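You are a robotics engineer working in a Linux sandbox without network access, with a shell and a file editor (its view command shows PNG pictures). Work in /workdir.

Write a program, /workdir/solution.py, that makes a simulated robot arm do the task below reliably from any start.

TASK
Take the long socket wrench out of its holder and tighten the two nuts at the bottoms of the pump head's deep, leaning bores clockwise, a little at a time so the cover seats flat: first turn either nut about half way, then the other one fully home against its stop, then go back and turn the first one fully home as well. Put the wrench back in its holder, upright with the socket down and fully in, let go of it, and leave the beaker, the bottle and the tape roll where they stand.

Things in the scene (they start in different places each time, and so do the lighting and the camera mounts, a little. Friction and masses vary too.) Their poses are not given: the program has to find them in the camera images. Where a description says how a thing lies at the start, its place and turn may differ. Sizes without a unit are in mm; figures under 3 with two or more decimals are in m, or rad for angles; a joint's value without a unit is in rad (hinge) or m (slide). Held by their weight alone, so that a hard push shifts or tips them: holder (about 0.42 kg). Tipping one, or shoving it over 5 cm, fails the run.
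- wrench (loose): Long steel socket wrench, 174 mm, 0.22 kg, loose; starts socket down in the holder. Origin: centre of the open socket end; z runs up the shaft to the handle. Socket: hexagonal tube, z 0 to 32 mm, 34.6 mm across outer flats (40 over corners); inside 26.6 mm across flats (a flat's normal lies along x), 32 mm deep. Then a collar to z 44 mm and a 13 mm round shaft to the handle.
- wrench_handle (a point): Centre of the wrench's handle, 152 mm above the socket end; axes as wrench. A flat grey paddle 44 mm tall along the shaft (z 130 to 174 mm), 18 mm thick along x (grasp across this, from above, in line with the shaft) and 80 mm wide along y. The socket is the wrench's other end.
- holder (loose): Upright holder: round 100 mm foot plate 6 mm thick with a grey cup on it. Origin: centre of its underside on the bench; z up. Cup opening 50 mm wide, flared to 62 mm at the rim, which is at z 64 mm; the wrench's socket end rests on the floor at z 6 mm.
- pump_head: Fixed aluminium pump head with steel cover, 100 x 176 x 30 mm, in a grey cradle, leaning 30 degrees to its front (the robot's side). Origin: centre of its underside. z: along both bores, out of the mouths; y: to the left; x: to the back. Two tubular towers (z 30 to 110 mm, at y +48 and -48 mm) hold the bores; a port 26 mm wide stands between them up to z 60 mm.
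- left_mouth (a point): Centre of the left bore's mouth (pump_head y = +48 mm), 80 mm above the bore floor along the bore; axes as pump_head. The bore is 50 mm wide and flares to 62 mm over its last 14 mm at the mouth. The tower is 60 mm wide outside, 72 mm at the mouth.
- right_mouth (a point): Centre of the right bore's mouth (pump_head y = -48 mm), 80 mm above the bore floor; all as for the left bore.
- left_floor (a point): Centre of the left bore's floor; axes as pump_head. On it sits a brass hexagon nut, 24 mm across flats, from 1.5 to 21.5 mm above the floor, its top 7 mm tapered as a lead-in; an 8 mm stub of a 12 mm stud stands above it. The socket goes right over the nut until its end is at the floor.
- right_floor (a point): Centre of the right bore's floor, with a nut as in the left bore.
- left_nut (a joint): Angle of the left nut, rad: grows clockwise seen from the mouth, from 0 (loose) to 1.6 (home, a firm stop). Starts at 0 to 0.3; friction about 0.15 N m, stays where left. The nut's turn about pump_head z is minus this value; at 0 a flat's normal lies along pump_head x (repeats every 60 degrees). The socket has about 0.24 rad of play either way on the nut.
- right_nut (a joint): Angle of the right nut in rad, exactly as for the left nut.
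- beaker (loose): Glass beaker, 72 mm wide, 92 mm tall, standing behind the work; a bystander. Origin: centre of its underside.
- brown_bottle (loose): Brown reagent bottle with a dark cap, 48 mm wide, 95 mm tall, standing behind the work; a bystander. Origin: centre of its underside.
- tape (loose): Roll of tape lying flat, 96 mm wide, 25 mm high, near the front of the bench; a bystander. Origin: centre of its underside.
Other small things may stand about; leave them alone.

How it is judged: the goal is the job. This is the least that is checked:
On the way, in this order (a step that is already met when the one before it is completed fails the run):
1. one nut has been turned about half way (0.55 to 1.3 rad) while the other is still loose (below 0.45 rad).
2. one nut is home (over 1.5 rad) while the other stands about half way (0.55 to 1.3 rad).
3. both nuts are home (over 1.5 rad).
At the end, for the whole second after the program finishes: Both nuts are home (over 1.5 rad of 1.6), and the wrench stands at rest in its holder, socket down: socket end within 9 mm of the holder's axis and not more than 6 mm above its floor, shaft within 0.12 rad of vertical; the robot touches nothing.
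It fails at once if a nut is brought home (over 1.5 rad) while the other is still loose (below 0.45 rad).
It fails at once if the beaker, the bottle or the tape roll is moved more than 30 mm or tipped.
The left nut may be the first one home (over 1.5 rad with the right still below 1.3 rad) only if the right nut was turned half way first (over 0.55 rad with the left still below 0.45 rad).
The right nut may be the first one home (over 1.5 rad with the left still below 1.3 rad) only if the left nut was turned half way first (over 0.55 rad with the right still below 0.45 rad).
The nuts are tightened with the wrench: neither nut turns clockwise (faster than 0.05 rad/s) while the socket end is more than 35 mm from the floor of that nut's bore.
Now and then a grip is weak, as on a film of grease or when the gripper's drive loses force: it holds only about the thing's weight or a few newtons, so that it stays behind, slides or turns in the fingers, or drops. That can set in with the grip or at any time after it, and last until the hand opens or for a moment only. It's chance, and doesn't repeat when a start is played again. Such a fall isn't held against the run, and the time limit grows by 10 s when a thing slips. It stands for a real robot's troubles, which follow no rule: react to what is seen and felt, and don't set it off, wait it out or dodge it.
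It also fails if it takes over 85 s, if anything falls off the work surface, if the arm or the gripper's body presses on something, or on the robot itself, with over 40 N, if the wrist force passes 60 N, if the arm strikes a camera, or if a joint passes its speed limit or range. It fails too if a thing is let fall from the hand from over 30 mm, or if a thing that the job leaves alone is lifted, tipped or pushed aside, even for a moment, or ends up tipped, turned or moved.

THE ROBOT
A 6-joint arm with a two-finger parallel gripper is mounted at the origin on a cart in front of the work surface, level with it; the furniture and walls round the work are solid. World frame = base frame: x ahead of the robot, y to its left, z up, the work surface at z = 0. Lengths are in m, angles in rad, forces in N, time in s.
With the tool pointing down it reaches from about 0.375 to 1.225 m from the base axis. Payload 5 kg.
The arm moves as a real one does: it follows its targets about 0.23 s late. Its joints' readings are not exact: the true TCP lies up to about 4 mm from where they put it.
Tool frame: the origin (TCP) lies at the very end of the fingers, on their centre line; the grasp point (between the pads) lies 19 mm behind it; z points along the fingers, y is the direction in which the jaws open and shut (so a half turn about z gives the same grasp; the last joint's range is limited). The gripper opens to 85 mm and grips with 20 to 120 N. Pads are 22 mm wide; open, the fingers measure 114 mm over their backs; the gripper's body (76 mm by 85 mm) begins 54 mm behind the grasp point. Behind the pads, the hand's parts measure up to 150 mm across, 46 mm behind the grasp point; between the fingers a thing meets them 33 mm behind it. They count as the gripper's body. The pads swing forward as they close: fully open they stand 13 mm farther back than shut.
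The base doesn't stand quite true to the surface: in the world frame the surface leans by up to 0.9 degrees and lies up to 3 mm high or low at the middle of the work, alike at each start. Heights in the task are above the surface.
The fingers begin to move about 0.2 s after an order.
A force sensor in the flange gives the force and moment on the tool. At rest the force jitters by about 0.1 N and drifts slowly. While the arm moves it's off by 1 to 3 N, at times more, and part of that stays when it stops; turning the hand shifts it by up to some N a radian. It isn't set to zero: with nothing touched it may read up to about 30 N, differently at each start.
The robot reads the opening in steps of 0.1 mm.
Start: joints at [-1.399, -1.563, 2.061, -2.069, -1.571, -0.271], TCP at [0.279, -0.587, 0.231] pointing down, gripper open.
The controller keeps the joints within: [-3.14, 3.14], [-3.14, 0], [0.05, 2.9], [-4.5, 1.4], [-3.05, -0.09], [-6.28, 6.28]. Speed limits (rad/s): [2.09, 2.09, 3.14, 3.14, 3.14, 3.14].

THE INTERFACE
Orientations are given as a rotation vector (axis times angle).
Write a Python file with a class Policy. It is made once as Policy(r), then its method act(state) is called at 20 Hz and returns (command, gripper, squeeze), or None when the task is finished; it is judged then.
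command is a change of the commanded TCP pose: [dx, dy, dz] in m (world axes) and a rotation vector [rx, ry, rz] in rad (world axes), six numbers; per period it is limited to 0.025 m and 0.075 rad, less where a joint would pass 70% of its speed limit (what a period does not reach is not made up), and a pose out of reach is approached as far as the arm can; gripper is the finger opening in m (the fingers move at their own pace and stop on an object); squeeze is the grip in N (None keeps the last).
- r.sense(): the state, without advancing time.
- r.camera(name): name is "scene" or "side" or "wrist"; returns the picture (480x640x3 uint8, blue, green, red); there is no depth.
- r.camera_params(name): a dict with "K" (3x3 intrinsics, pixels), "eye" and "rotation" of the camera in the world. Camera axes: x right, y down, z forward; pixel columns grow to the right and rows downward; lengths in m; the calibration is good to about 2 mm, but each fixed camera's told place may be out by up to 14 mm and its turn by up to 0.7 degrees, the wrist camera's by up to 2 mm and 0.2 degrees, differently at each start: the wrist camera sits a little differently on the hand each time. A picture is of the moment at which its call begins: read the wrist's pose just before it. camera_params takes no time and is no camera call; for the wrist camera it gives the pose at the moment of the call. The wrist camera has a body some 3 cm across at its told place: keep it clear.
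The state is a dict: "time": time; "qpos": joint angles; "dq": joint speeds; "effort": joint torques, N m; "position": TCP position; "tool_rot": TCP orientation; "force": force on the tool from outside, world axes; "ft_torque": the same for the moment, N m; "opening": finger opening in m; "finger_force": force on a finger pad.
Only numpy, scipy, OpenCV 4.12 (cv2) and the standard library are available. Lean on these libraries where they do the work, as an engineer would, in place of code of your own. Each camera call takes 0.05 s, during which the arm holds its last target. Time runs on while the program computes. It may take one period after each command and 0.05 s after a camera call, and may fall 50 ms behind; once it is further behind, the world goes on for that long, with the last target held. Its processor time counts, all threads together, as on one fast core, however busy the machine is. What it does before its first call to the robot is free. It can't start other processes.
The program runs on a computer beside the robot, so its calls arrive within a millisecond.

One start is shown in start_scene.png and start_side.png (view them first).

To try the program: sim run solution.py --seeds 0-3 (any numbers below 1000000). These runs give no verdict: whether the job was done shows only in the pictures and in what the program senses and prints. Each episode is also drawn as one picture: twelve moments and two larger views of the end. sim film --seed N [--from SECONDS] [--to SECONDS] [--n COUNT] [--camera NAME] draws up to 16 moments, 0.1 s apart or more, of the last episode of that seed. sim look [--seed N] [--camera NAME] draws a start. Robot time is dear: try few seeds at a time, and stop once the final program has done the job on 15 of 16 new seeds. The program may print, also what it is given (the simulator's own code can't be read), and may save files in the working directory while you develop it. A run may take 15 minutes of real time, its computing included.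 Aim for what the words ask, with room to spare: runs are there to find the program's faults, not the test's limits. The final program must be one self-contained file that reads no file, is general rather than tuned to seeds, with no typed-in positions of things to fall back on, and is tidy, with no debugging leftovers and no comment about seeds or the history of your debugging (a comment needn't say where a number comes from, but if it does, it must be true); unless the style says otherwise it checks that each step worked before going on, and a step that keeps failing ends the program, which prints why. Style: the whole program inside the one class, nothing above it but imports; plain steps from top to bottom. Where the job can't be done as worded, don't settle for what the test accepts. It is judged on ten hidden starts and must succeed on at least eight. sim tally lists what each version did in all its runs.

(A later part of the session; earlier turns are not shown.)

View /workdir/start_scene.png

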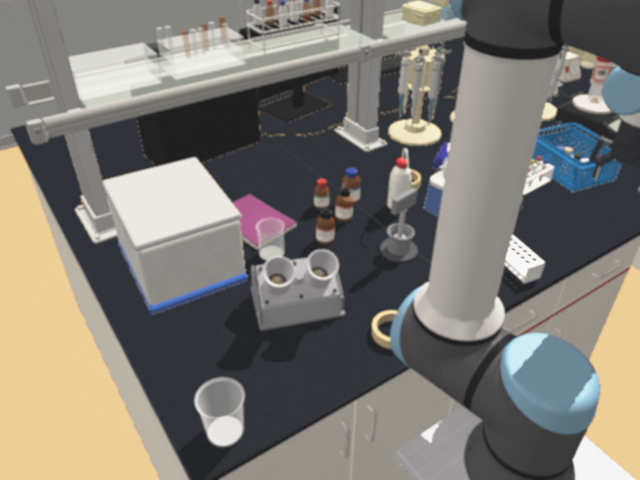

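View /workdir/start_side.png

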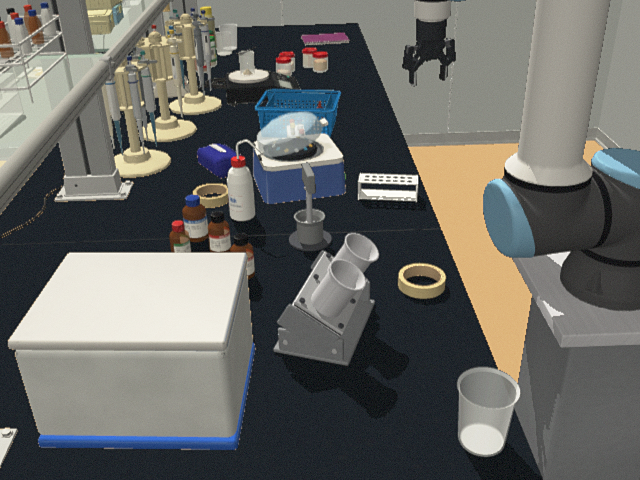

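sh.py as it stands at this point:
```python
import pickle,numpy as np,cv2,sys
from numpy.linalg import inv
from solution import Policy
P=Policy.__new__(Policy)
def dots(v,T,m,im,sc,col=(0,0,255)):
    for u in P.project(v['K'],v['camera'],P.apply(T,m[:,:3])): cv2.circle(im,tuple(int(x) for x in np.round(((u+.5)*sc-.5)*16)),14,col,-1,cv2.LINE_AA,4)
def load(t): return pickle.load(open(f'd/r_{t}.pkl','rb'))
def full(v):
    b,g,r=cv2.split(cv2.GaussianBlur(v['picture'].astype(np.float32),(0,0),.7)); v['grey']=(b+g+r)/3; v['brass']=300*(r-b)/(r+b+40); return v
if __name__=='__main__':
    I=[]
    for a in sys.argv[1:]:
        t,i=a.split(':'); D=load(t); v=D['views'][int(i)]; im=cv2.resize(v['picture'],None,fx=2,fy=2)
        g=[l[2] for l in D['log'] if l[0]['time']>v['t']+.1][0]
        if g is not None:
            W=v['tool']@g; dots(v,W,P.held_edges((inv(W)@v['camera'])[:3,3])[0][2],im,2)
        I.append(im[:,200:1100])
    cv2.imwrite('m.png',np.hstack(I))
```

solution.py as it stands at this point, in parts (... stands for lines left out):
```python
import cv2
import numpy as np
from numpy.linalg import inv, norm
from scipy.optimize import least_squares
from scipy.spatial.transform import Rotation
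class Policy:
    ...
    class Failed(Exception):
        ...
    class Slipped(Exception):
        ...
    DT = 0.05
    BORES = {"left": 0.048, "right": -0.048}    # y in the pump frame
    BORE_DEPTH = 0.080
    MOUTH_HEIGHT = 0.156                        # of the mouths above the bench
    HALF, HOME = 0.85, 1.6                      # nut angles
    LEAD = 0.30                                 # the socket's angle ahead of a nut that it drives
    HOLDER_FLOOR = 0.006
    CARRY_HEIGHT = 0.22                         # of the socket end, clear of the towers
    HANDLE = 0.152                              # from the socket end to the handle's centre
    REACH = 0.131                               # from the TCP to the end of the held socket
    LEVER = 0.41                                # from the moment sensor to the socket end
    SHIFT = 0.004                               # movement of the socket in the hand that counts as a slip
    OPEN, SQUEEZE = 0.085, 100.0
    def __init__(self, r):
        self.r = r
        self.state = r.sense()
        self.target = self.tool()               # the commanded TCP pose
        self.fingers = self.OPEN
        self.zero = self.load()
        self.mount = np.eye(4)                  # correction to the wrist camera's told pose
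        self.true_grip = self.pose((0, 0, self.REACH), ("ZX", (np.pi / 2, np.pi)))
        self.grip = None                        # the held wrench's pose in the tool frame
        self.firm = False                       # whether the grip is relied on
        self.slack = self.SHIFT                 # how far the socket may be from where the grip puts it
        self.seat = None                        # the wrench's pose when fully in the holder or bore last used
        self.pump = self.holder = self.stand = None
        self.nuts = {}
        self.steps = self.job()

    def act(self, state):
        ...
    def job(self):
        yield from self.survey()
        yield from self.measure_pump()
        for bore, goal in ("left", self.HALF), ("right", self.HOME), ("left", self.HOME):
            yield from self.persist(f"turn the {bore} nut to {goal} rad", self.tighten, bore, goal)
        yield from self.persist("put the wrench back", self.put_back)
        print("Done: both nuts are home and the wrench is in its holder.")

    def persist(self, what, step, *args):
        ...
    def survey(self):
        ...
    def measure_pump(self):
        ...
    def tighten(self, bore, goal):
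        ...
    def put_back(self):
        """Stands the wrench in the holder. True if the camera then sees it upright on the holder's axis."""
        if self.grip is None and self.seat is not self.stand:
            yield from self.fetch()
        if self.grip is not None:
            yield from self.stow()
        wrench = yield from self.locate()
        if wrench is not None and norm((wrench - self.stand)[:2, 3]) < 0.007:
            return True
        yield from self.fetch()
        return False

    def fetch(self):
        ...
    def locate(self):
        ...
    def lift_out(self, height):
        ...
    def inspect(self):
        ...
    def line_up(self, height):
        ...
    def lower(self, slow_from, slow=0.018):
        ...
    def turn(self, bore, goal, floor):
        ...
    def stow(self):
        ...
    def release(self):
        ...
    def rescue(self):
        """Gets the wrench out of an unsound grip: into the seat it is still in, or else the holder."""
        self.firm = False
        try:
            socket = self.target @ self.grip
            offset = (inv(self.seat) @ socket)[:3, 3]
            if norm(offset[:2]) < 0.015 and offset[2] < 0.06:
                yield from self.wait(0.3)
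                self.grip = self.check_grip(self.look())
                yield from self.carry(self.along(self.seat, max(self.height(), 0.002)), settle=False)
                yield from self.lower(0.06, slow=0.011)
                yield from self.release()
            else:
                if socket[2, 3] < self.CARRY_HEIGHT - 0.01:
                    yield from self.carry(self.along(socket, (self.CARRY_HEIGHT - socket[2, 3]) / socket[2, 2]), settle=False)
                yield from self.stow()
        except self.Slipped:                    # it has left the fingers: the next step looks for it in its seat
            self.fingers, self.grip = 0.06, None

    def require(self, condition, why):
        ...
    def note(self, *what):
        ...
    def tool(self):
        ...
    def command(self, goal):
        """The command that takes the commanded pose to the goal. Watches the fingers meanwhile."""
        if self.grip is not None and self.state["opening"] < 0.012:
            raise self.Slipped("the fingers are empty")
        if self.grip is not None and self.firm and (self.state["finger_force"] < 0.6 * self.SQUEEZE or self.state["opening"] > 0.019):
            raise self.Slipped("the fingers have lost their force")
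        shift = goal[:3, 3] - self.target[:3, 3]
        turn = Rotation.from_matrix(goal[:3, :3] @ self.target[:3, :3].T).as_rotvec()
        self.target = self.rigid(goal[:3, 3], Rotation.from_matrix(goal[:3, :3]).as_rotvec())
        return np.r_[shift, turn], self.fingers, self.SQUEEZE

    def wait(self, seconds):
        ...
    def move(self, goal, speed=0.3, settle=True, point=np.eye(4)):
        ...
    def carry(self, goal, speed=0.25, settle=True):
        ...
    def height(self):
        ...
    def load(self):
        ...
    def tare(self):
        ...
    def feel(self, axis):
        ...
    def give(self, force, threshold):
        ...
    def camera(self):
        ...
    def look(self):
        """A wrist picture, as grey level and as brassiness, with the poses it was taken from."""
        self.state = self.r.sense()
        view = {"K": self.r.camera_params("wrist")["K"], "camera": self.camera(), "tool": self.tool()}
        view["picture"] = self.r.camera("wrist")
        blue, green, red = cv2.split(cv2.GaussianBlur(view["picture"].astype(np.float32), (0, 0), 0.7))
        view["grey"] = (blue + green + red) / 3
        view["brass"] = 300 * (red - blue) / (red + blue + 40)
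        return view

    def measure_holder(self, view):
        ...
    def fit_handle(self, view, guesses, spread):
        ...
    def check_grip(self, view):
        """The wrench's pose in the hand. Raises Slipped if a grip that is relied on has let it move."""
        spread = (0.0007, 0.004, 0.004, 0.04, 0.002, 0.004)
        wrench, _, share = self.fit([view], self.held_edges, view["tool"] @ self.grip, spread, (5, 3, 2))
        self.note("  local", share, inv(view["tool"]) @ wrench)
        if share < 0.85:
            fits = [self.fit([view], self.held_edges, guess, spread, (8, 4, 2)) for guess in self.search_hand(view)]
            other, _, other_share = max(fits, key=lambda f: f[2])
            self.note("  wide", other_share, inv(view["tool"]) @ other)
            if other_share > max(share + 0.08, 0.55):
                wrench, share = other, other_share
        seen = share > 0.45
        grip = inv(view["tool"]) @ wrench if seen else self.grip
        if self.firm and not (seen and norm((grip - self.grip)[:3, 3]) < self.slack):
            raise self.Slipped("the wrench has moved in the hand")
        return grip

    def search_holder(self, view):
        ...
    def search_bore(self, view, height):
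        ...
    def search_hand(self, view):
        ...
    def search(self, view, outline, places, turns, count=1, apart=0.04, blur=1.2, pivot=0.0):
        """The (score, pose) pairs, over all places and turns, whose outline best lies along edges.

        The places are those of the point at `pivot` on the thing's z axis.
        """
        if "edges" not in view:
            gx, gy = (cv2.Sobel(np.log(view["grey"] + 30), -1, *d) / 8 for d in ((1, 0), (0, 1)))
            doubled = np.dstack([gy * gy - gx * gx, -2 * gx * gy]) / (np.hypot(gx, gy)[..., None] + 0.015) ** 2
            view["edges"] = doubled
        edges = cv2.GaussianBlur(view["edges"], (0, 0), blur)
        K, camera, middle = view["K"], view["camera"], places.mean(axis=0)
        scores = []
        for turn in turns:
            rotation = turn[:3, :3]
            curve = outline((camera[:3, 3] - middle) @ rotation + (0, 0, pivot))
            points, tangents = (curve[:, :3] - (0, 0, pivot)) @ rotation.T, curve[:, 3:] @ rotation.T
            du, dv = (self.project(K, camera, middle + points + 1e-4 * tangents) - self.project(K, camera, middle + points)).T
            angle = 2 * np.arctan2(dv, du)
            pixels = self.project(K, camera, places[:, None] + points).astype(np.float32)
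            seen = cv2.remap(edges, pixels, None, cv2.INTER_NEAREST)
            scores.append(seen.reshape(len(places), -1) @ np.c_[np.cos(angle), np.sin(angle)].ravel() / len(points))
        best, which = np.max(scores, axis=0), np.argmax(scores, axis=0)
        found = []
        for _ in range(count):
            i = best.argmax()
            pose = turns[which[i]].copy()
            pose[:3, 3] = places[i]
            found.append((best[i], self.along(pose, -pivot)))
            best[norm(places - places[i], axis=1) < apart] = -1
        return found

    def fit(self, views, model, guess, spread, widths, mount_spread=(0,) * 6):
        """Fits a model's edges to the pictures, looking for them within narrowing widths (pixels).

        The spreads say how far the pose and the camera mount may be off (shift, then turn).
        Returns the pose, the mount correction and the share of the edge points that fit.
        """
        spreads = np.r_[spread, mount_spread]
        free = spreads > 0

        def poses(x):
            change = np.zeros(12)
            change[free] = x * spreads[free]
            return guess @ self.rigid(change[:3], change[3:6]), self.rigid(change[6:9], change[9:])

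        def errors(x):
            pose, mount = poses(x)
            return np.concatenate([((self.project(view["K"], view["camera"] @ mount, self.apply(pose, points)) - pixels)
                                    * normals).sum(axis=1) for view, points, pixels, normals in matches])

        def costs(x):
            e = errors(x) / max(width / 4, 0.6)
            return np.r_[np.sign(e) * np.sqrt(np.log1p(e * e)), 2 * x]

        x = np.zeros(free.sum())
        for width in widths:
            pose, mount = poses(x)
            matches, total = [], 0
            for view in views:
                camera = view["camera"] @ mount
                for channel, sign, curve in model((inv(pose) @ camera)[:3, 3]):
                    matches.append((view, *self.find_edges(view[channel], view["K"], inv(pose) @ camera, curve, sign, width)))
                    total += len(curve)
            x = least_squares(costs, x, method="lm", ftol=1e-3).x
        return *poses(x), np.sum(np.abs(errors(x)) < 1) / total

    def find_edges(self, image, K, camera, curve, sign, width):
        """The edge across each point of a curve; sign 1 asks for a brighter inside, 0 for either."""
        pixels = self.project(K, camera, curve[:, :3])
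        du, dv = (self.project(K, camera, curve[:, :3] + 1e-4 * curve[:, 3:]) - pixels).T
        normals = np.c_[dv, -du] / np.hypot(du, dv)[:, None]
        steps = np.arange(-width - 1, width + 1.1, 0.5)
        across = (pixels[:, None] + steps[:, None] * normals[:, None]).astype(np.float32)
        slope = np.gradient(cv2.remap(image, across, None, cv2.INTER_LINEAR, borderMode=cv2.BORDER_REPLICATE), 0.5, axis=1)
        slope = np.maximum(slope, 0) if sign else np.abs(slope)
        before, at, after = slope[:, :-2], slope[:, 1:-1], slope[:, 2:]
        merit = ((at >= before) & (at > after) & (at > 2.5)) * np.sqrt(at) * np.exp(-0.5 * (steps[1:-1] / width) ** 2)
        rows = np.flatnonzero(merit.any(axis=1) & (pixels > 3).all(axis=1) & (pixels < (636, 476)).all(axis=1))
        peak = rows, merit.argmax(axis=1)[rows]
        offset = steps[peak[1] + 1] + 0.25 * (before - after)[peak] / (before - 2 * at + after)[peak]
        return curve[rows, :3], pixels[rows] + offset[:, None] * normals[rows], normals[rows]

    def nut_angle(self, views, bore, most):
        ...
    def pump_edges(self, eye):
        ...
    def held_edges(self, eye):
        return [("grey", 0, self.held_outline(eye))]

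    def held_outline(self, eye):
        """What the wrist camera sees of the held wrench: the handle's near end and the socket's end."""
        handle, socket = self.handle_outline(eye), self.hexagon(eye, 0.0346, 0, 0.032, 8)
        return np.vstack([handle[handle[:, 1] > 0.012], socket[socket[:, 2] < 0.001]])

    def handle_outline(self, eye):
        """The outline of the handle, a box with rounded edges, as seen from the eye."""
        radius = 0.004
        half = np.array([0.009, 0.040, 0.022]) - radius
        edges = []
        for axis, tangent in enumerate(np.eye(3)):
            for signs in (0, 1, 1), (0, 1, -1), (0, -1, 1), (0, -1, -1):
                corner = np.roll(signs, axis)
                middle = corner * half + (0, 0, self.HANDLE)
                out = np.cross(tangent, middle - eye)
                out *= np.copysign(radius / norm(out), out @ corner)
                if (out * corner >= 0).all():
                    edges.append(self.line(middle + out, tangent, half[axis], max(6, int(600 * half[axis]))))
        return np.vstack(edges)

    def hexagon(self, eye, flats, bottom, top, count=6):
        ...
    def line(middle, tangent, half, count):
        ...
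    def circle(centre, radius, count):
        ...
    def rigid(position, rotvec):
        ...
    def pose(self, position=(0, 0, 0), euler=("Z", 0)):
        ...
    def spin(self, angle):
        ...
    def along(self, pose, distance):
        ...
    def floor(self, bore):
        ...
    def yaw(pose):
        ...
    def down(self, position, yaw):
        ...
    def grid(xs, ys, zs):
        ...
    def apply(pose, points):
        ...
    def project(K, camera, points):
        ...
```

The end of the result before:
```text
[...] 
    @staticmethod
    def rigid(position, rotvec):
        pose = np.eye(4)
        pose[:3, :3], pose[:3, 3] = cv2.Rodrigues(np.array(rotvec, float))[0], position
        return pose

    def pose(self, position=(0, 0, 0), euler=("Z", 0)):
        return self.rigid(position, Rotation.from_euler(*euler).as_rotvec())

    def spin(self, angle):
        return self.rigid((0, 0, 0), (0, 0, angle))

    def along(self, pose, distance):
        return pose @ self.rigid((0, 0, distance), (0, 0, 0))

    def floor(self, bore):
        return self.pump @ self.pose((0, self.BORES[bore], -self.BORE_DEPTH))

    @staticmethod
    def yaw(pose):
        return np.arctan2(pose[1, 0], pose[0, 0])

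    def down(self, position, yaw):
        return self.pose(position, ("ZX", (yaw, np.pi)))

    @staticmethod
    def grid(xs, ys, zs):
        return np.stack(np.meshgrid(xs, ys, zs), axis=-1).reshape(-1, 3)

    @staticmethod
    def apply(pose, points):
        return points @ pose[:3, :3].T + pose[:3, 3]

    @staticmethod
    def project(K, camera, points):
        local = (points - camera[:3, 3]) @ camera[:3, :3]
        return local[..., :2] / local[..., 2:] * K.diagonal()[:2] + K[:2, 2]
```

```bash
cd /workdir; cp solution.py noted.py; python3 - <<'E'
s=open('clean.py').read()
def rep(a,b):
    global s
    assert a in s,a
    s=s.replace(a,b)
rep('''        view["picture"] = self.r.camera("wrist")
        blue, green, red = cv2.split(cv2.GaussianBlur(view["picture"].astype(np.float32), (0, 0), 0.7))''','''        blue, green, red = cv2.split(cv2.GaussianBlur(self.r.camera("wrist").astype(np.float32), (0, 0), 0.7))''')
rep('''self.tighten, bore, goal)
''','''self.tighten, bore, goal)
            print("Nuts: left {left:.2f} rad, right {right:.2f} rad.".format(**self.nuts))
''')
rep('''            doubled = np.dstack([gy * gy - gx * gx, -2 * gx * gy]) / (np.hypot(gx, gy)[..., None] + 0.015) ** 2
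            view["edges"] = doubled
''','''            doubled_angle = np.dstack([gy * gy - gx * gx, -2 * gx * gy])
            view["edges"] = doubled_angle / (np.hypot(gx, gy)[..., None] + 0.015) ** 2
''')
rep('''            du, dv = (self.project(K, camera, middle + points + 1e-4 * tangents) - self.project(K, camera, middle + points)).T
''','''            ahead, here = self.project(K, camera, middle + [points + 1e-4 * tangents, points])
            du, dv = (ahead - here).T
''')
rep('''                camera = view["camera"] @ mount
                for channel, sign, curve in model((inv(pose) @ camera)[:3, 3]):
                    matches.append((view, *self.find_edges(view[channel], view["K"], inv(pose) @ camera, curve, sign, width)))''','''                camera = inv(pose) @ view["camera"] @ mount
                for channel, sign, curve in model(camera[:3, 3]):
                    matches.append((view, *self.find_edges(view[channel], view["K"], camera, curve, sign, width)))''')
rep('''        slope = np.gradient(cv2.remap(image, across, None, cv2.INTER_LINEAR, borderMode=cv2.BORDER_REPLICATE), 0.5, axis=1)
''','''        profiles = cv2.remap(image, across, None, cv2.INTER_LINEAR, borderMode=cv2.BORDER_REPLICATE)
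        slope = np.gradient(profiles, 0.5, axis=1)
''')
rep('''        if self.grip is not None and self.state["opening"] < 0.012:
            raise self.Slipped("the fingers are empty")
        if self.grip is not None and self.firm and (self.state["finger_force"] < 0.6 * self.SQUEEZE or self.state["opening"] > 0.019):
            raise self.Slipped("the fingers have lost their force")
''','''        if self.grip is not None:
            if self.state["opening"] < 0.012:
                raise self.Slipped("the fingers are empty")
            if self.firm and (self.state["finger_force"] < 0.6 * self.SQUEEZE or self.state["opening"] > 0.019):
                raise self.Slipped("the fingers have lost their force")
''')
rep('''                    yield from self.carry(self.along(socket, (self.CARRY_HEIGHT - socket[2, 3]) / socket[2, 2]), settle=False)
''','''                    rise = (self.CARRY_HEIGHT - socket[2, 3]) / socket[2, 2]
                    yield from self.carry(self.along(socket, rise), settle=False)
''')
rep('''        self.pump = self.holder = self.stand = None
''','''        self.stand = None                       # the seat in the holder
        self.pump = self.holder = None
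''')
rep('''        The spreads say how''','''        A model gives, for an eye point in its own frame, a list of (channel, sign, curve).
        The spreads say how''')
rep("true_grip","ideal_grip")
open('solution.py','w').write(s)
E
awk 'length>120{print FILENAME": "FNR}' solution.py; sed -n 228,335p solution.py; sim run solution.py --seeds 100-107 | sed 's/(forces.*limit)//'
```

```text

    def turn(self, bore, goal, floor):
        """Turns the seated socket clockwise to the goal or the stop, then frees it on the nut.

        Forced on past the stop, the socket would ride over the nut's corners, so its angle is limited.
        """
        start = angle = self.nuts[bore]
        end = goal + self.LEAD + (0.07 if goal == self.HOME else 0)
        angles, twists = [], []
        for _ in range(120):
            _, side, twist = self.feel(floor[:3, 2])
            reached = -self.yaw(inv(floor) @ self.tool() @ self.grip)
            self.nuts[bore] = np.clip(reached - self.LEAD, start, self.HOME)
            angles.append(reached)
            twists.append(twist)
            rise = twist - np.interp(reached - 0.06, angles, twists)
            if reached > end - 0.015 or rise > (0.1 if reached > self.HOME + self.LEAD else 0.8):
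                break
            step = min(self.DT * min(0.9, 0.2 + 3 * (angle - start), 0.2 + 4 * (end - angle)), end - angle)
            angle += step
            wrench = self.target @ self.grip @ self.spin(-step)
            wrench[:3, 3] += self.give(side, 2 + 3 * (angle - start))   # the sensor drifts as the hand turns
            self.seat = floor @ self.spin(-angle)
            yield self.command(wrench @ inv(self.grip))
        yield from self.carry(self.target @ self.grip @ self.spin(angle - self.nuts[bore] - 0.12), settle=False)
        yield from self.wait(0.1)

    def stow(self):
        """Carries the wrench to the holder, lowers it in and lets go."""
        yield from self.move(self.stand @ self.pose((0, -0.05, self.CARRY_HEIGHT)) @ inv(self.ideal_grip), speed=0.25)
        self.seat = self.stand
        view = self.look()
        self.measure_holder(view)
        self.grip, self.slack = self.check_grip(view), self.SHIFT
        yield from self.line_up(0.075)
        yield from self.lower(0.008)
        yield from self.release()

    def release(self):
        self.require(self.height() < 0.045, "the wrench does not go far enough in to be let go")
        self.fingers, self.grip = 0.06, None
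        yield from self.wait(0.7)
        yield from self.move(self.along(self.target, -0.06), settle=False)

    def rescue(self):
        """Gets the wrench out of an unsound grip: into the seat it is still in, or else the holder."""
        self.firm = False
        try:
            socket = self.target @ self.grip
            offset = (inv(self.seat) @ socket)[:3, 3]
            if norm(offset[:2]) < 0.015 and offset[2] < 0.06:
                yield from self.wait(0.3)
                self.grip = self.check_grip(self.look())
                yield from self.carry(self.along(self.seat, max(self.height(), 0.002)), settle=False)
                yield from self.lower(0.06, slow=0.011)
                yield from self.release()
            else:
                if socket[2, 3] < self.CARRY_HEIGHT - 0.01:
                    rise = (self.CARRY_HEIGHT - socket[2, 3]) / socket[2, 2]
                    yield from self.carry(self.along(socket, rise), settle=False)
                yield from self.stow()
        except self.Slipped:                    # it has left the fingers: the next step looks for it in its seat
            self.fingers, self.grip = 0.06, None

    def require(self, condition, why):
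        if not condition:
            raise self.Failed(why)

    # ------------------------------------------------------------------ moving and feeling

    def tool(self):
        return self.rigid(self.state["position"], self.state["tool_rot"])

    def command(self, goal):
        """The command that takes the commanded pose to the goal. Watches the fingers meanwhile."""
        if self.grip is not None:
            if self.state["opening"] < 0.012:
                raise self.Slipped("the fingers are empty")
            if self.firm and (self.state["finger_force"] < 0.6 * self.SQUEEZE or self.state["opening"] > 0.019):
                raise self.Slipped("the fingers have lost their force")
        shift = goal[:3, 3] - self.target[:3, 3]
        turn = Rotation.from_matrix(goal[:3, :3] @ self.target[:3, :3].T).as_rotvec()
        self.target = self.rigid(goal[:3, 3], Rotation.from_matrix(goal[:3, :3]).as_rotvec())
        return np.r_[shift, turn], self.fingers, self.SQUEEZE

    def wait(self, seconds):
        for _ in range(round(seconds / self.DT)):
            yield self.command(self.target)

    def move(self, goal, speed=0.3, settle=True, point=np.eye(4)):
        """Moves a frame fixed to the tool (the TCP by default) straight to the goal."""
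        for _ in range(3):
            start = self.target @ point
            shift = goal[:3, 3] - start[:3, 3]
            turn = Rotation.from_matrix(goal[:3, :3] @ start[:3, :3].T).as_rotvec()
            seconds = max(norm(shift) / speed, norm(turn) / 0.95, 2 * norm(shift) ** 0.5, 0.3)
            for t in np.linspace(0, 1, int(seconds / self.DT) + 2)[1:]:
                part = t * t * (3 - 2 * t)
                now = self.rigid((0, 0, 0), turn * part) @ start
                now[:3, 3] = start[:3, 3] + shift * part
                yield self.command(now @ inv(point))
            if not settle:
                return
            yield from self.wait(0.3)
            for _ in range(20):
                if np.abs(self.state["dq"]).max() < 0.012:
                    break
                yield self.command(self.target)
seed 100: ran (64.82 s, 1.47 s of it while the program computed)
  peaks : {'wrist_N': 12.79, 'joint_speed': 0.68}
  printed:
    Slip at 13.3 s: the fingers have lost their force.
    Nuts: left 0.84 rad, right 0.28 rad.
    Nuts: left 0.84 rad, right 1.60 rad.
    Nuts: left 1.60 rad, right 1.60 rad.
    Done: both nuts are home and the wrench is in its holder.
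seed 101: ran (59.48 s, 1.68 s of it while the program computed)
  peaks : {'wrist_N': 9.45, 'joint_speed': 0.64}
  printed:
    Nuts: left 0.82 rad, right 0.14 rad.
    Nuts: left 0.82 rad, right 1.61 rad.
    Nuts: left 1.59 rad, right 1.60 rad.
    Slip at 52.7 s: the wrench has moved in the hand.
    Stopped: the wrench keeps moving in the fingers
seed 102: ran (57.1 s, 0.7 s of it while the program computed)
  peaks : {'wrist_N': 10.14, 'joint_speed': 0.64}
  printed:
    Nuts: left 0.82 rad, right 0.16 rad.
    Nuts: left 0.83 rad, right 1.60 rad.
    Nuts: left 1.60 rad, right 1.59 rad.
    Done: both nuts are home and the wrench is in its holder.
seed 103: ran (58.51 s, 1.41 s of it while the program computed)
  peaks : {'wrist_N': 8.83, 'joint_speed': 0.64}
  printed:
    Nuts: left 0.82 rad, right 0.29 rad.
    Nuts: left 0.83 rad, right 1.60 rad.
    Nuts: left 1.60 rad, right 1.60 rad.
    Done: both nuts are home and the wrench is in its holder.
seed 104: ran (58.34 s, 1.09 s of it while the program computed)
  peaks : {'wrist_N': 13.05, 'joint_speed': 0.64}
  printed:
    Nuts: left 0.83 rad, right 0.25 rad.
    Nuts: left 0.84 rad, right 1.60 rad.
    Nuts: left 1.60 rad, right 1.60 rad.
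    Done: both nuts are home and the wrench is in its holder.
seed 105: ran (59.41 s, 1.36 s of it while the program computed)
  peaks : {'wrist_N': 12.11, 'joint_speed': 0.64}
  printed:
    Nuts: left 0.82 rad, right 0.09 rad.
    Nuts: left 0.82 rad, right 1.61 rad.
    Nuts: left 1.61 rad, right 1.60 rad.
    Done: both nuts are home and the wrench is in its holder.
seed 106: ran (57.88 s, 1.63 s of it while the program computed)
  peaks : {'wrist_N': 10.33, 'joint_speed': 0.64}
  printed:
    Nuts: left 0.84 rad, right 0.05 rad.
    Nuts: left 0.83 rad, right 1.61 rad.
    Nuts: left 1.61 rad, right 1.61 rad.
    Done: both nuts are home and the wrench is in its holder.
seed 107: ran (58.0 s, 2.15 s of it while the program computed)
  peaks : {'wrist_N': 8.78, 'joint_speed': 0.64}
  printed:
    Nuts: left 0.83 rad, right 0.03 rad.
    Nuts: left 0.84 rad, right 1.61 rad.
    Nuts: left 1.61 rad, right 1.60 rad.
    Done: both nuts are home and the wrench is in its holder.
seed 100 drawn, picture: /workdir/pics/film_51_100.png
seed 101 drawn, picture: /workdir/pics/film_51_101.png
seed 102 drawn, picture: /workdir/pics/film_51_102.png
seed 103 drawn, picture: /workdir/pics/film_51_103.png
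seed 104 drawn, picture: /workdir/pics/film_51_104.png
seed 105 drawn, picture: /workdir/pics/film_51_105.png
seed 106 drawn, picture: /workdir/pics/film_51_106.png
seed 107 drawn, picture: /workdir/pics/film_51_107.png
8 run
```

```bash
cd /workdir; sim film --seed 101 --from 51 --to 59.4 --n 12 --camera wrist; cat noted.py devtail.py > dev.py; sim run dev.py --seeds 101 | grep -E "tag|local|wide|holder|Slip|Stop|Done"; ls -t pics | head -3
```

```text
picture: /workdir/pics/part_2_101.png
    tag 254988
    11.1 holder 0.7917 [ 571.3 -103.8   -2.2    0.     0.     0. ]
    13.7   local 0.5926 [   2.7   -0.1  132.7   90.    -0.1 -178.7]
    13.7   wide 0.6667 [   2.8   -0.1  132.8   90.    -0.1 -178.6]
    Slip at 14.4 s: the fingers have lost their force.
    15.9 holder 1.0 [ 571.9 -104.    -3.5    0.     0.     0. ]
    15.9   local 0.8519 [ -0.5   0.6 132.5  90.   -0.  179.7]
    17.2   local 0.537 [ -0.8   0.5 134.4  90.   -0.  179.6]
    17.2   wide 0.6852 [ -9.3   0.5 133.   90.    0.  176.2]
    18.2   local 0.6481 [ -9.4   0.4 133.6  90.    0.  176.2]
    18.2   wide 0.8889 [ -1.5   0.2 136.8  89.9   0.  179.6]
    19.1   local 0.5926 [ -1.5   0.4 136.2  89.9   0.  179.5]
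    19.1   wide 0.6481 [ -9.4   0.4 133.7  90.    0.  176.2]
    23.7 holder 0.8125 [ 571.3 -103.7   -2.9    0.     0.     0. ]
    26.3   local 0.5741 [   2.6    0.1  131.7   90.    -0.  -178.8]
    26.3   wide 0.6481 [ -9.2   0.2 129.1  90.   -0.  176.3]
    29.9   local 0.9444 [ -0.7  -0.1 131.2  90.1  -0.1 179.8]
    31.1   local 0.8704 [ -0.8  -0.2 130.8  90.1  -0.1 179.8]
    38.0   local 0.9259 [ -0.5  -0.  130.7  90.1  -0.1 179.9]
    39.8   local 0.9444 [ -0.7  -0.1 130.8  90.1  -0.1 179.8]
    41.1   local 0.9074 [ -0.8  -0.2 130.6  90.1  -0.1 179.8]
    48.8   local 0.8519 [ -0.6  -0.  130.6  90.1  -0.1 179.8]
    51.2   local 0.9259 [ -0.7  -0.1 130.6  90.1  -0.1 179.7]
    52.5   local 0.9074 [ -0.7  -0.1 130.2  90.2  -0.1 179.8]
    59.4   local 0.8519 [ -0.7  -0.1 130.3  90.1  -0.1 179.8]
    61.9   local 0.9259 [ -0.5  -0.2 130.6  90.2  -0.1 179.8]
    64.3 holder 1.0 [ 571.9 -104.1   -3.8    0.     0.     0. ]
    64.3   local 0.8704 [ -0.6  -0.  130.7  90.1  -0.1 179.7]
    65.7   local 0.5926 [ -0.7   0.  130.2  90.1  -0.1 179.7]
    65.7   wide 0.6667 [ -9.3   0.2 128.8  90.   -0.  176.2]
    70.1 holder 0.8125 [ 571.4 -103.7   -3.2    0.     0.     0. ]
    Done: both nuts are home and the wrench is in its holder.
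film_52_101.png
part_2_101.png
film_51_107.png
```

```bash
cd /workdir; python3 - <<'E'
from sh import *
D=load('254988'); I=[]
for tt in (13.7,17.2,26.3,65.7):
    v=min(D['views'],key=lambda v:abs(v['t']-tt)); im=cv2.resize(v['picture'],None,fx=3,fy=3,interpolation=cv2.INTER_CUBIC)
    W=v['tool']@D['views'][-2]['grip']; dots(v,W,P.held_outline((inv(W)@v['camera'])[:3,3]),im,3); I.append(im[300:1200,480:1080])
cv2.imwrite('m.png',np.hstack(I))
E
```

View /workdir/m.png

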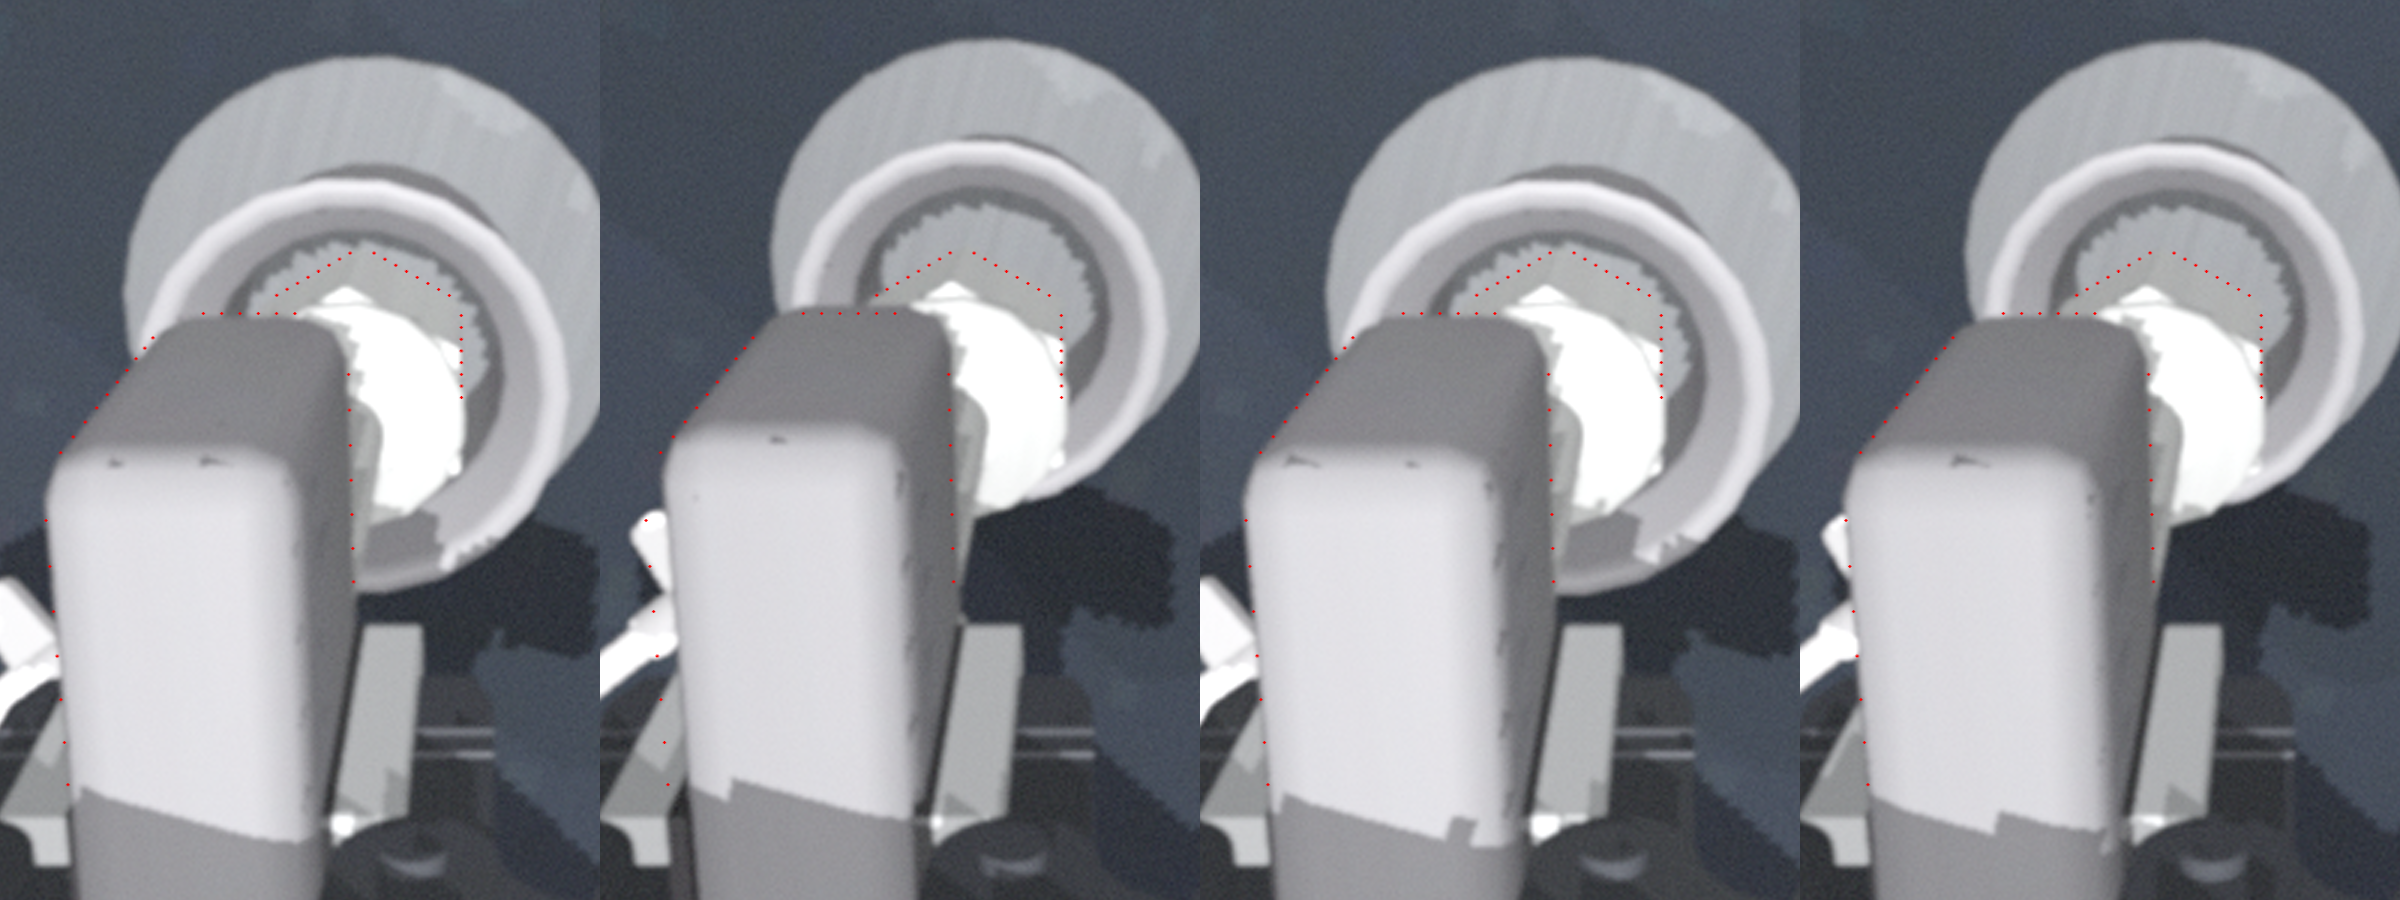

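```bash
cd /workdir; cat > ev.py <<'E'
from sh import *
import glob,os
from multiprocessing import Pool
from numpy.linalg import norm
P.ideal_grip=P.pose((0,0,.131),("ZX",(np.pi/2,np.pi)))
old=P.held_outline
def new(eye):
    b=old(eye); s=P.hexagon(eye,0.0346,0,0.032,8); s=s[s[:,2]<.001]+(0,0,.032,0,0,0)
    return np.vstack([b,s[s[:,0]*np.sign(eye[0])>-.004]])
sp=(0.0007,0.004,0.004,0.04,0.002,0.004)
def run(f):
    cv2.setNumThreads(1); D=pickle.load(open(f,'rb')); out=[]; rng=np.random.default_rng(1)
    if any(l[0]['finger_force']<60 and l[2] is not None for l in D['log']) and '254988' not in f: return out
    G=[v['grip'] for v in D['views'] if v['grip'] is not None][-1]
    for v in D['views']:
        if v['grip'] is None or ('254988' in f and v['t']<25) or norm((v['grip']-G)[:3,3])>.003: continue
        full(v); row=[]; a=rng.choice([-1,1])*rng.uniform(.05,.1)
        wrong=P.along(P.along(G,.15)@P.pose((0,0,0),("X",a)),-.15)
        for m in(old,new):
            P.held_outline=m; err=lambda W:norm((inv(v['tool'])@W-G)[:3,3])*1e3
            W,_,s=P.fit([v],P.held_edges,v['tool']@G,sp,(5,3,2))
            W2,_,s2=max([P.fit([v],P.held_edges,g,sp,(8,4,2)) for g in P.search_hand(v)],key=lambda f:f[2])
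            W3,_,s3=P.fit([v],P.held_edges,v['tool']@wrong,sp,(5,3,2))
            row+=[s,err(W),s2,err(W2),s3,norm((inv(v['tool'])@W3-wrong)[:3,3])*1e3]
        out.append(row)
    return out
if __name__=='__main__':
    fs=[f for f in glob.glob('d/r_*') if not any(t in f for t in('239406','272338','247463','246644','251525','283246'))]
    R=np.array(sum(Pool(4).map(run,fs),[])); np.save('R.npy',R)
E
OMP_NUM_THREADS=1 python3 ev.py; cat > ev2.py <<'E'
import numpy as np
np.set_printoptions(precision=2,suppress=True,linewidth=200)
R=np.load('R.npy'); print(len(R))
for n,A in(('old',R[:,:6]),('new',R[:,6:])):
    s,e,s2,e2,s3,m3=A.T; print(n,'share pct',np.percentile(s,[0,1,5,50]),'err',np.percentile(e,[50,95,99,100]),'wide wrong',(e2>4).mean(),'their margin',np.sort((s2-s)[e2>4])[-5:],'share',np.sort(s2[e2>4])[-5:],'wrong prior share',np.percentile(s3,[50,95,100]))
    for mg in(.05,.08,.12,.16,.2):
        det=np.where(s2>np.maximum(s3+mg,.55),e2<4,(m3>4)|(s3<.45)); print('  ',mg,'false',((s2>np.maximum(s+mg,.55))&(e2>4)).sum(),'missed',(~det).mean().round(3))
E
python3 ev2.py
```

```text
232
old share pct [0.59 0.72 0.78 0.91] err [0.3  0.78 1.28 3.19] wide wrong 0.1724137931034483 their margin [-0.15 -0.06 -0.04  0.06  0.07] share [0.67 0.69 0.69 0.7  0.89] wrong prior share [0.59 0.72 0.78]
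   0.05 false 2 missed 0.185
   0.08 false 0 missed 0.19
   0.12 false 0 missed 0.211
   0.16 false 0 missed 0.224
   0.2 false 0 missed 0.254
new share pct [0.6  0.68 0.72 0.81] err [0.3  0.89 1.1  1.27] wide wrong 0.01293103448275862 their margin [-0.28 -0.06 -0.03] share [0.51 0.56 0.81] wrong prior share [0.53 0.61 0.65]
   0.05 false 0 missed 0.013
   0.08 false 0 missed 0.017
   0.12 false 0 missed 0.022
   0.16 false 0 missed 0.043
   0.2 false 0 missed 0.125
```

```bash
cd /workdir; python3 - <<'E'
for f in('solution.py','noted.py'):
    s=open(f).read()
    a=s.index('        """What the wrist camera sees of the held'); b=s.index('    def handle_outline')
    s=s[:a]+'''        """What the wrist camera sees of the held wrench: the handle's near end and the socket's two rims."""
        handle, socket = self.handle_outline(eye), self.hexagon(eye, 0.0346, 0, 0.032, 8)
        lower = socket[socket[:, 2] < 0.001]
        upper = lower[lower[:, 0] > -0.004] + (0, 0, 0.032, 0, 0, 0)
        return np.vstack([handle[handle[:, 1] > 0.012], lower, upper])

'''+s[b:]
    assert "if share < 0.85:" in s
    s=s.replace("if share < 0.85:","if share < 0.75:").replace("max(share + 0.08, 0.55)","max(share + 0.1, 0.55)")
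    open(f,'w').write(s)
E
mk(){ (cat noted.py devtail.py; echo "FAULTS=$2; BEND=$3"; cat inj.py) > $1; }
mk f1.py "[('dip','x',22,'0')]" "[.07]"; mk f2.py "[('lose','lift_out',30,'s.height()>.005')]" "[]"
sim run f1.py --seeds 101 > o1.txt & sim run f2.py --seeds 46 > o2.txt; wait; cat o1.txt o2.txt | grep -vE "local (0.8|0.9|1.0)|holder 0|holder 1|lowered|turned"
```

```text
seed 101: ran (82.32 s, 1.87 s of it while the program computed)
  peaks (forces smoothed over 0.04 s; joint_speed as a share of its limit): {'wrist_N': 14.22, 'joint_speed': 0.64}
  printed:
    tag 254988
    8.0 pump fit 0.7411 [525.4 257.9 158.7  10.9 -30.6   0.1] [ 0.6 -0.2 -0.1  0.  -0.   0. ] {'left': 0.111, 'right': 0.129}
    11.1 wrench 0.7432 [0.8 0.9 0.1 0.7 0.1 0. ]
    13.7   local 0.5833 [ -0.8   0.2 131.2  90.   -0.  179.8]
    13.7   wide 0.5278 [   3.4    0.1  131.5   90.    -0.1 -173.5]
    17.3 inspect [ -0.8  -0.  131.1  90.   -0.1 179.8] {'left': 0.123, 'right': 0.14} [1. 1.]
    27.1 inspect [ -0.8  -0.1 131.   90.   -0.1 179.8] {'left': 0.821, 'right': 0.139} [1. 1.]
    BEND
    35.5   local 0.0972 [ -0.    0.  131.9  90.   -0.1 179.7]
    35.5   wide 0.8056 [  58.     0.1  119.3   90.    -0.1 -157.8]
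    Slip at 35.5 s: the wrench has moved in the hand.
    38.2   local 0.2222 [ -2.1  -0.3 130.6  90.   -0.1 178.8]
    38.2   wide 0.75 [  58.     0.2  119.4   90.    -0.  -157.7]
    44.1 wrench 0.8919 [0.6 1.4 0.3 3.  0.1 0. ]
    46.7   local 0.6389 [ -0.4   0.2 130.8  90.   -0.  179.8]
    46.7   wide 0.5694 [  12.1    0.2  132.8   90.     0.  -175.8]
    50.4 inspect [ -0.5   0.  130.7  90.   -0.1 179.8] {'left': 0.816, 'right': 0.14} [1. 1.]
    59.4   local 0.7917 [ -0.4   0.1 130.5  90.   -0.  179.9]
    61.8 inspect [ -0.5  -0.1 130.6  90.   -0.1 179.8] {'left': 0.815, 'right': 1.605} [1. 1.]
    63.1   local 0.7917 [ -0.5  -0.  130.3  90.1  -0.1 179.8]
    70.1   local 0.7917 [ -0.6   0.1 130.3  90.   -0.1 179.8]
    72.5 inspect [ -0.4  -0.1 130.2  90.   -0.1 179.8] {'left': 1.603, 'right': 1.605} [1. 1.]
    75.0   local 0.7917 [ -0.4   0.1 130.3  90.   -0.1 179.7]
    76.4   local 0.5972 [ -0.4   0.1 130.2  89.9  -0.1 179.8]
    76.4   wide 0.625 [ -0.5   0.1 130.8  90.   -0.  179.8]
    80.9 wrench 0.9324 [0.1 0.9 0.4 0.1 0.  0. ]
    Done: both nuts are home and the wrench is in its holder.
seed 101 drawn, picture: /workdir/pics/film_53_101.png
1 run
seed 46: ran (61.21 s, 1.71 s of it while the program computed)
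  peaks (forces smoothed over 0.04 s; joint_speed as a share of its limit): {'wrist_N': 14.27, 'joint_speed': 0.64}
  printed:
    tag 239862
    7.8 pump fit 0.7321 [531.6 181.  158.3  10.9 -30.3   0.5] [ 0.3  1.9  0.   0.   0.1 -0.1] {'left': 0.151, 'right': 0.141}
    10.1 wrench 0.8514 [ 0.2  1.2 -0.2 -0.6  0.1 -0. ]
    12.7   local 0.7083 [ -1.5   0.  131.3  89.9   0.  179.6]
    12.7   wide 0.7361 [ -1.6  -0.  131.6  89.9   0.  179.6]
    15.8 inspect [ -1.5  -0.  131.   90.    0.  179.6] {'left': 0.165, 'right': 0.113} [1. 1.]
    17.0   local 0.7917 [ -1.5   0.  130.9  90.    0.  179.6]
    23.7   local 0.7361 [ -1.4  -0.  130.9  90.    0.  179.7]
    23.7   wide 0.7639 [ -1.4  -0.  131.1  90.    0.  179.7]
    25.7 inspect [ -1.5  -0.1 131.1  90.    0.  179.6] {'left': 0.81, 'right': 0.12} [1.    0.972]
    27.0   local 0.7917 [ -1.6  -0.1 131.1  90.    0.  179.6]
    INJECT lose 34.2583
    34.6   local 0.2778 [ -0.6  -0.  130.6  90.    0.  180. ]
    34.6   wide 0.4355 [-61.1  -1.  111.7  90.1  -0.  154.5]
    Slip at 34.6 s: the wrench has moved in the hand.
    36.1 wrench 0.9054 [ -1.4  -0.8   2.1  22.6 -10.   -9.5]
    39.7   local 0.6528 [ -0.4   0.5 129.5  89.9   0.1 179.8]
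    39.7   wide 0.6528 [ -0.2   0.6 128.6  89.9   0.1 179.8]
    42.1   local 0.75 [ -0.4   0.6 128.9  89.9   0.1 179.7]
    42.1 inspect [ -0.4   0.6 128.9  89.9   0.1 179.7] {'left': 0.814, 'right': 1.599} [1. 1.]
    43.4   local 0.7778 [ -0.5   0.8 129.1  89.8   0.2 179.7]
    49.7   local 0.7083 [ -0.3   0.9 128.7  89.8   0.2 179.8]
    49.7   wide 0.6944 [ -0.2   0.8 128.3  89.9   0.1 179.8]
    52.4 inspect [ -0.4   1.  128.6  89.9   0.2 179.7] {'left': 1.613, 'right': 1.601} [0.972 1.   ]
    55.6   local 0.7778 [ -0.7   1.1 130.3  89.7   0.3 179.7]
    59.8 wrench 0.8784 [-1.   1.1  0.1 -0.3  0.1 -0. ]
    Done: both nuts are home and the wrench is in its holder.
seed 46 drawn, picture: /workdir/pics/film_54_46.png
1 run
```

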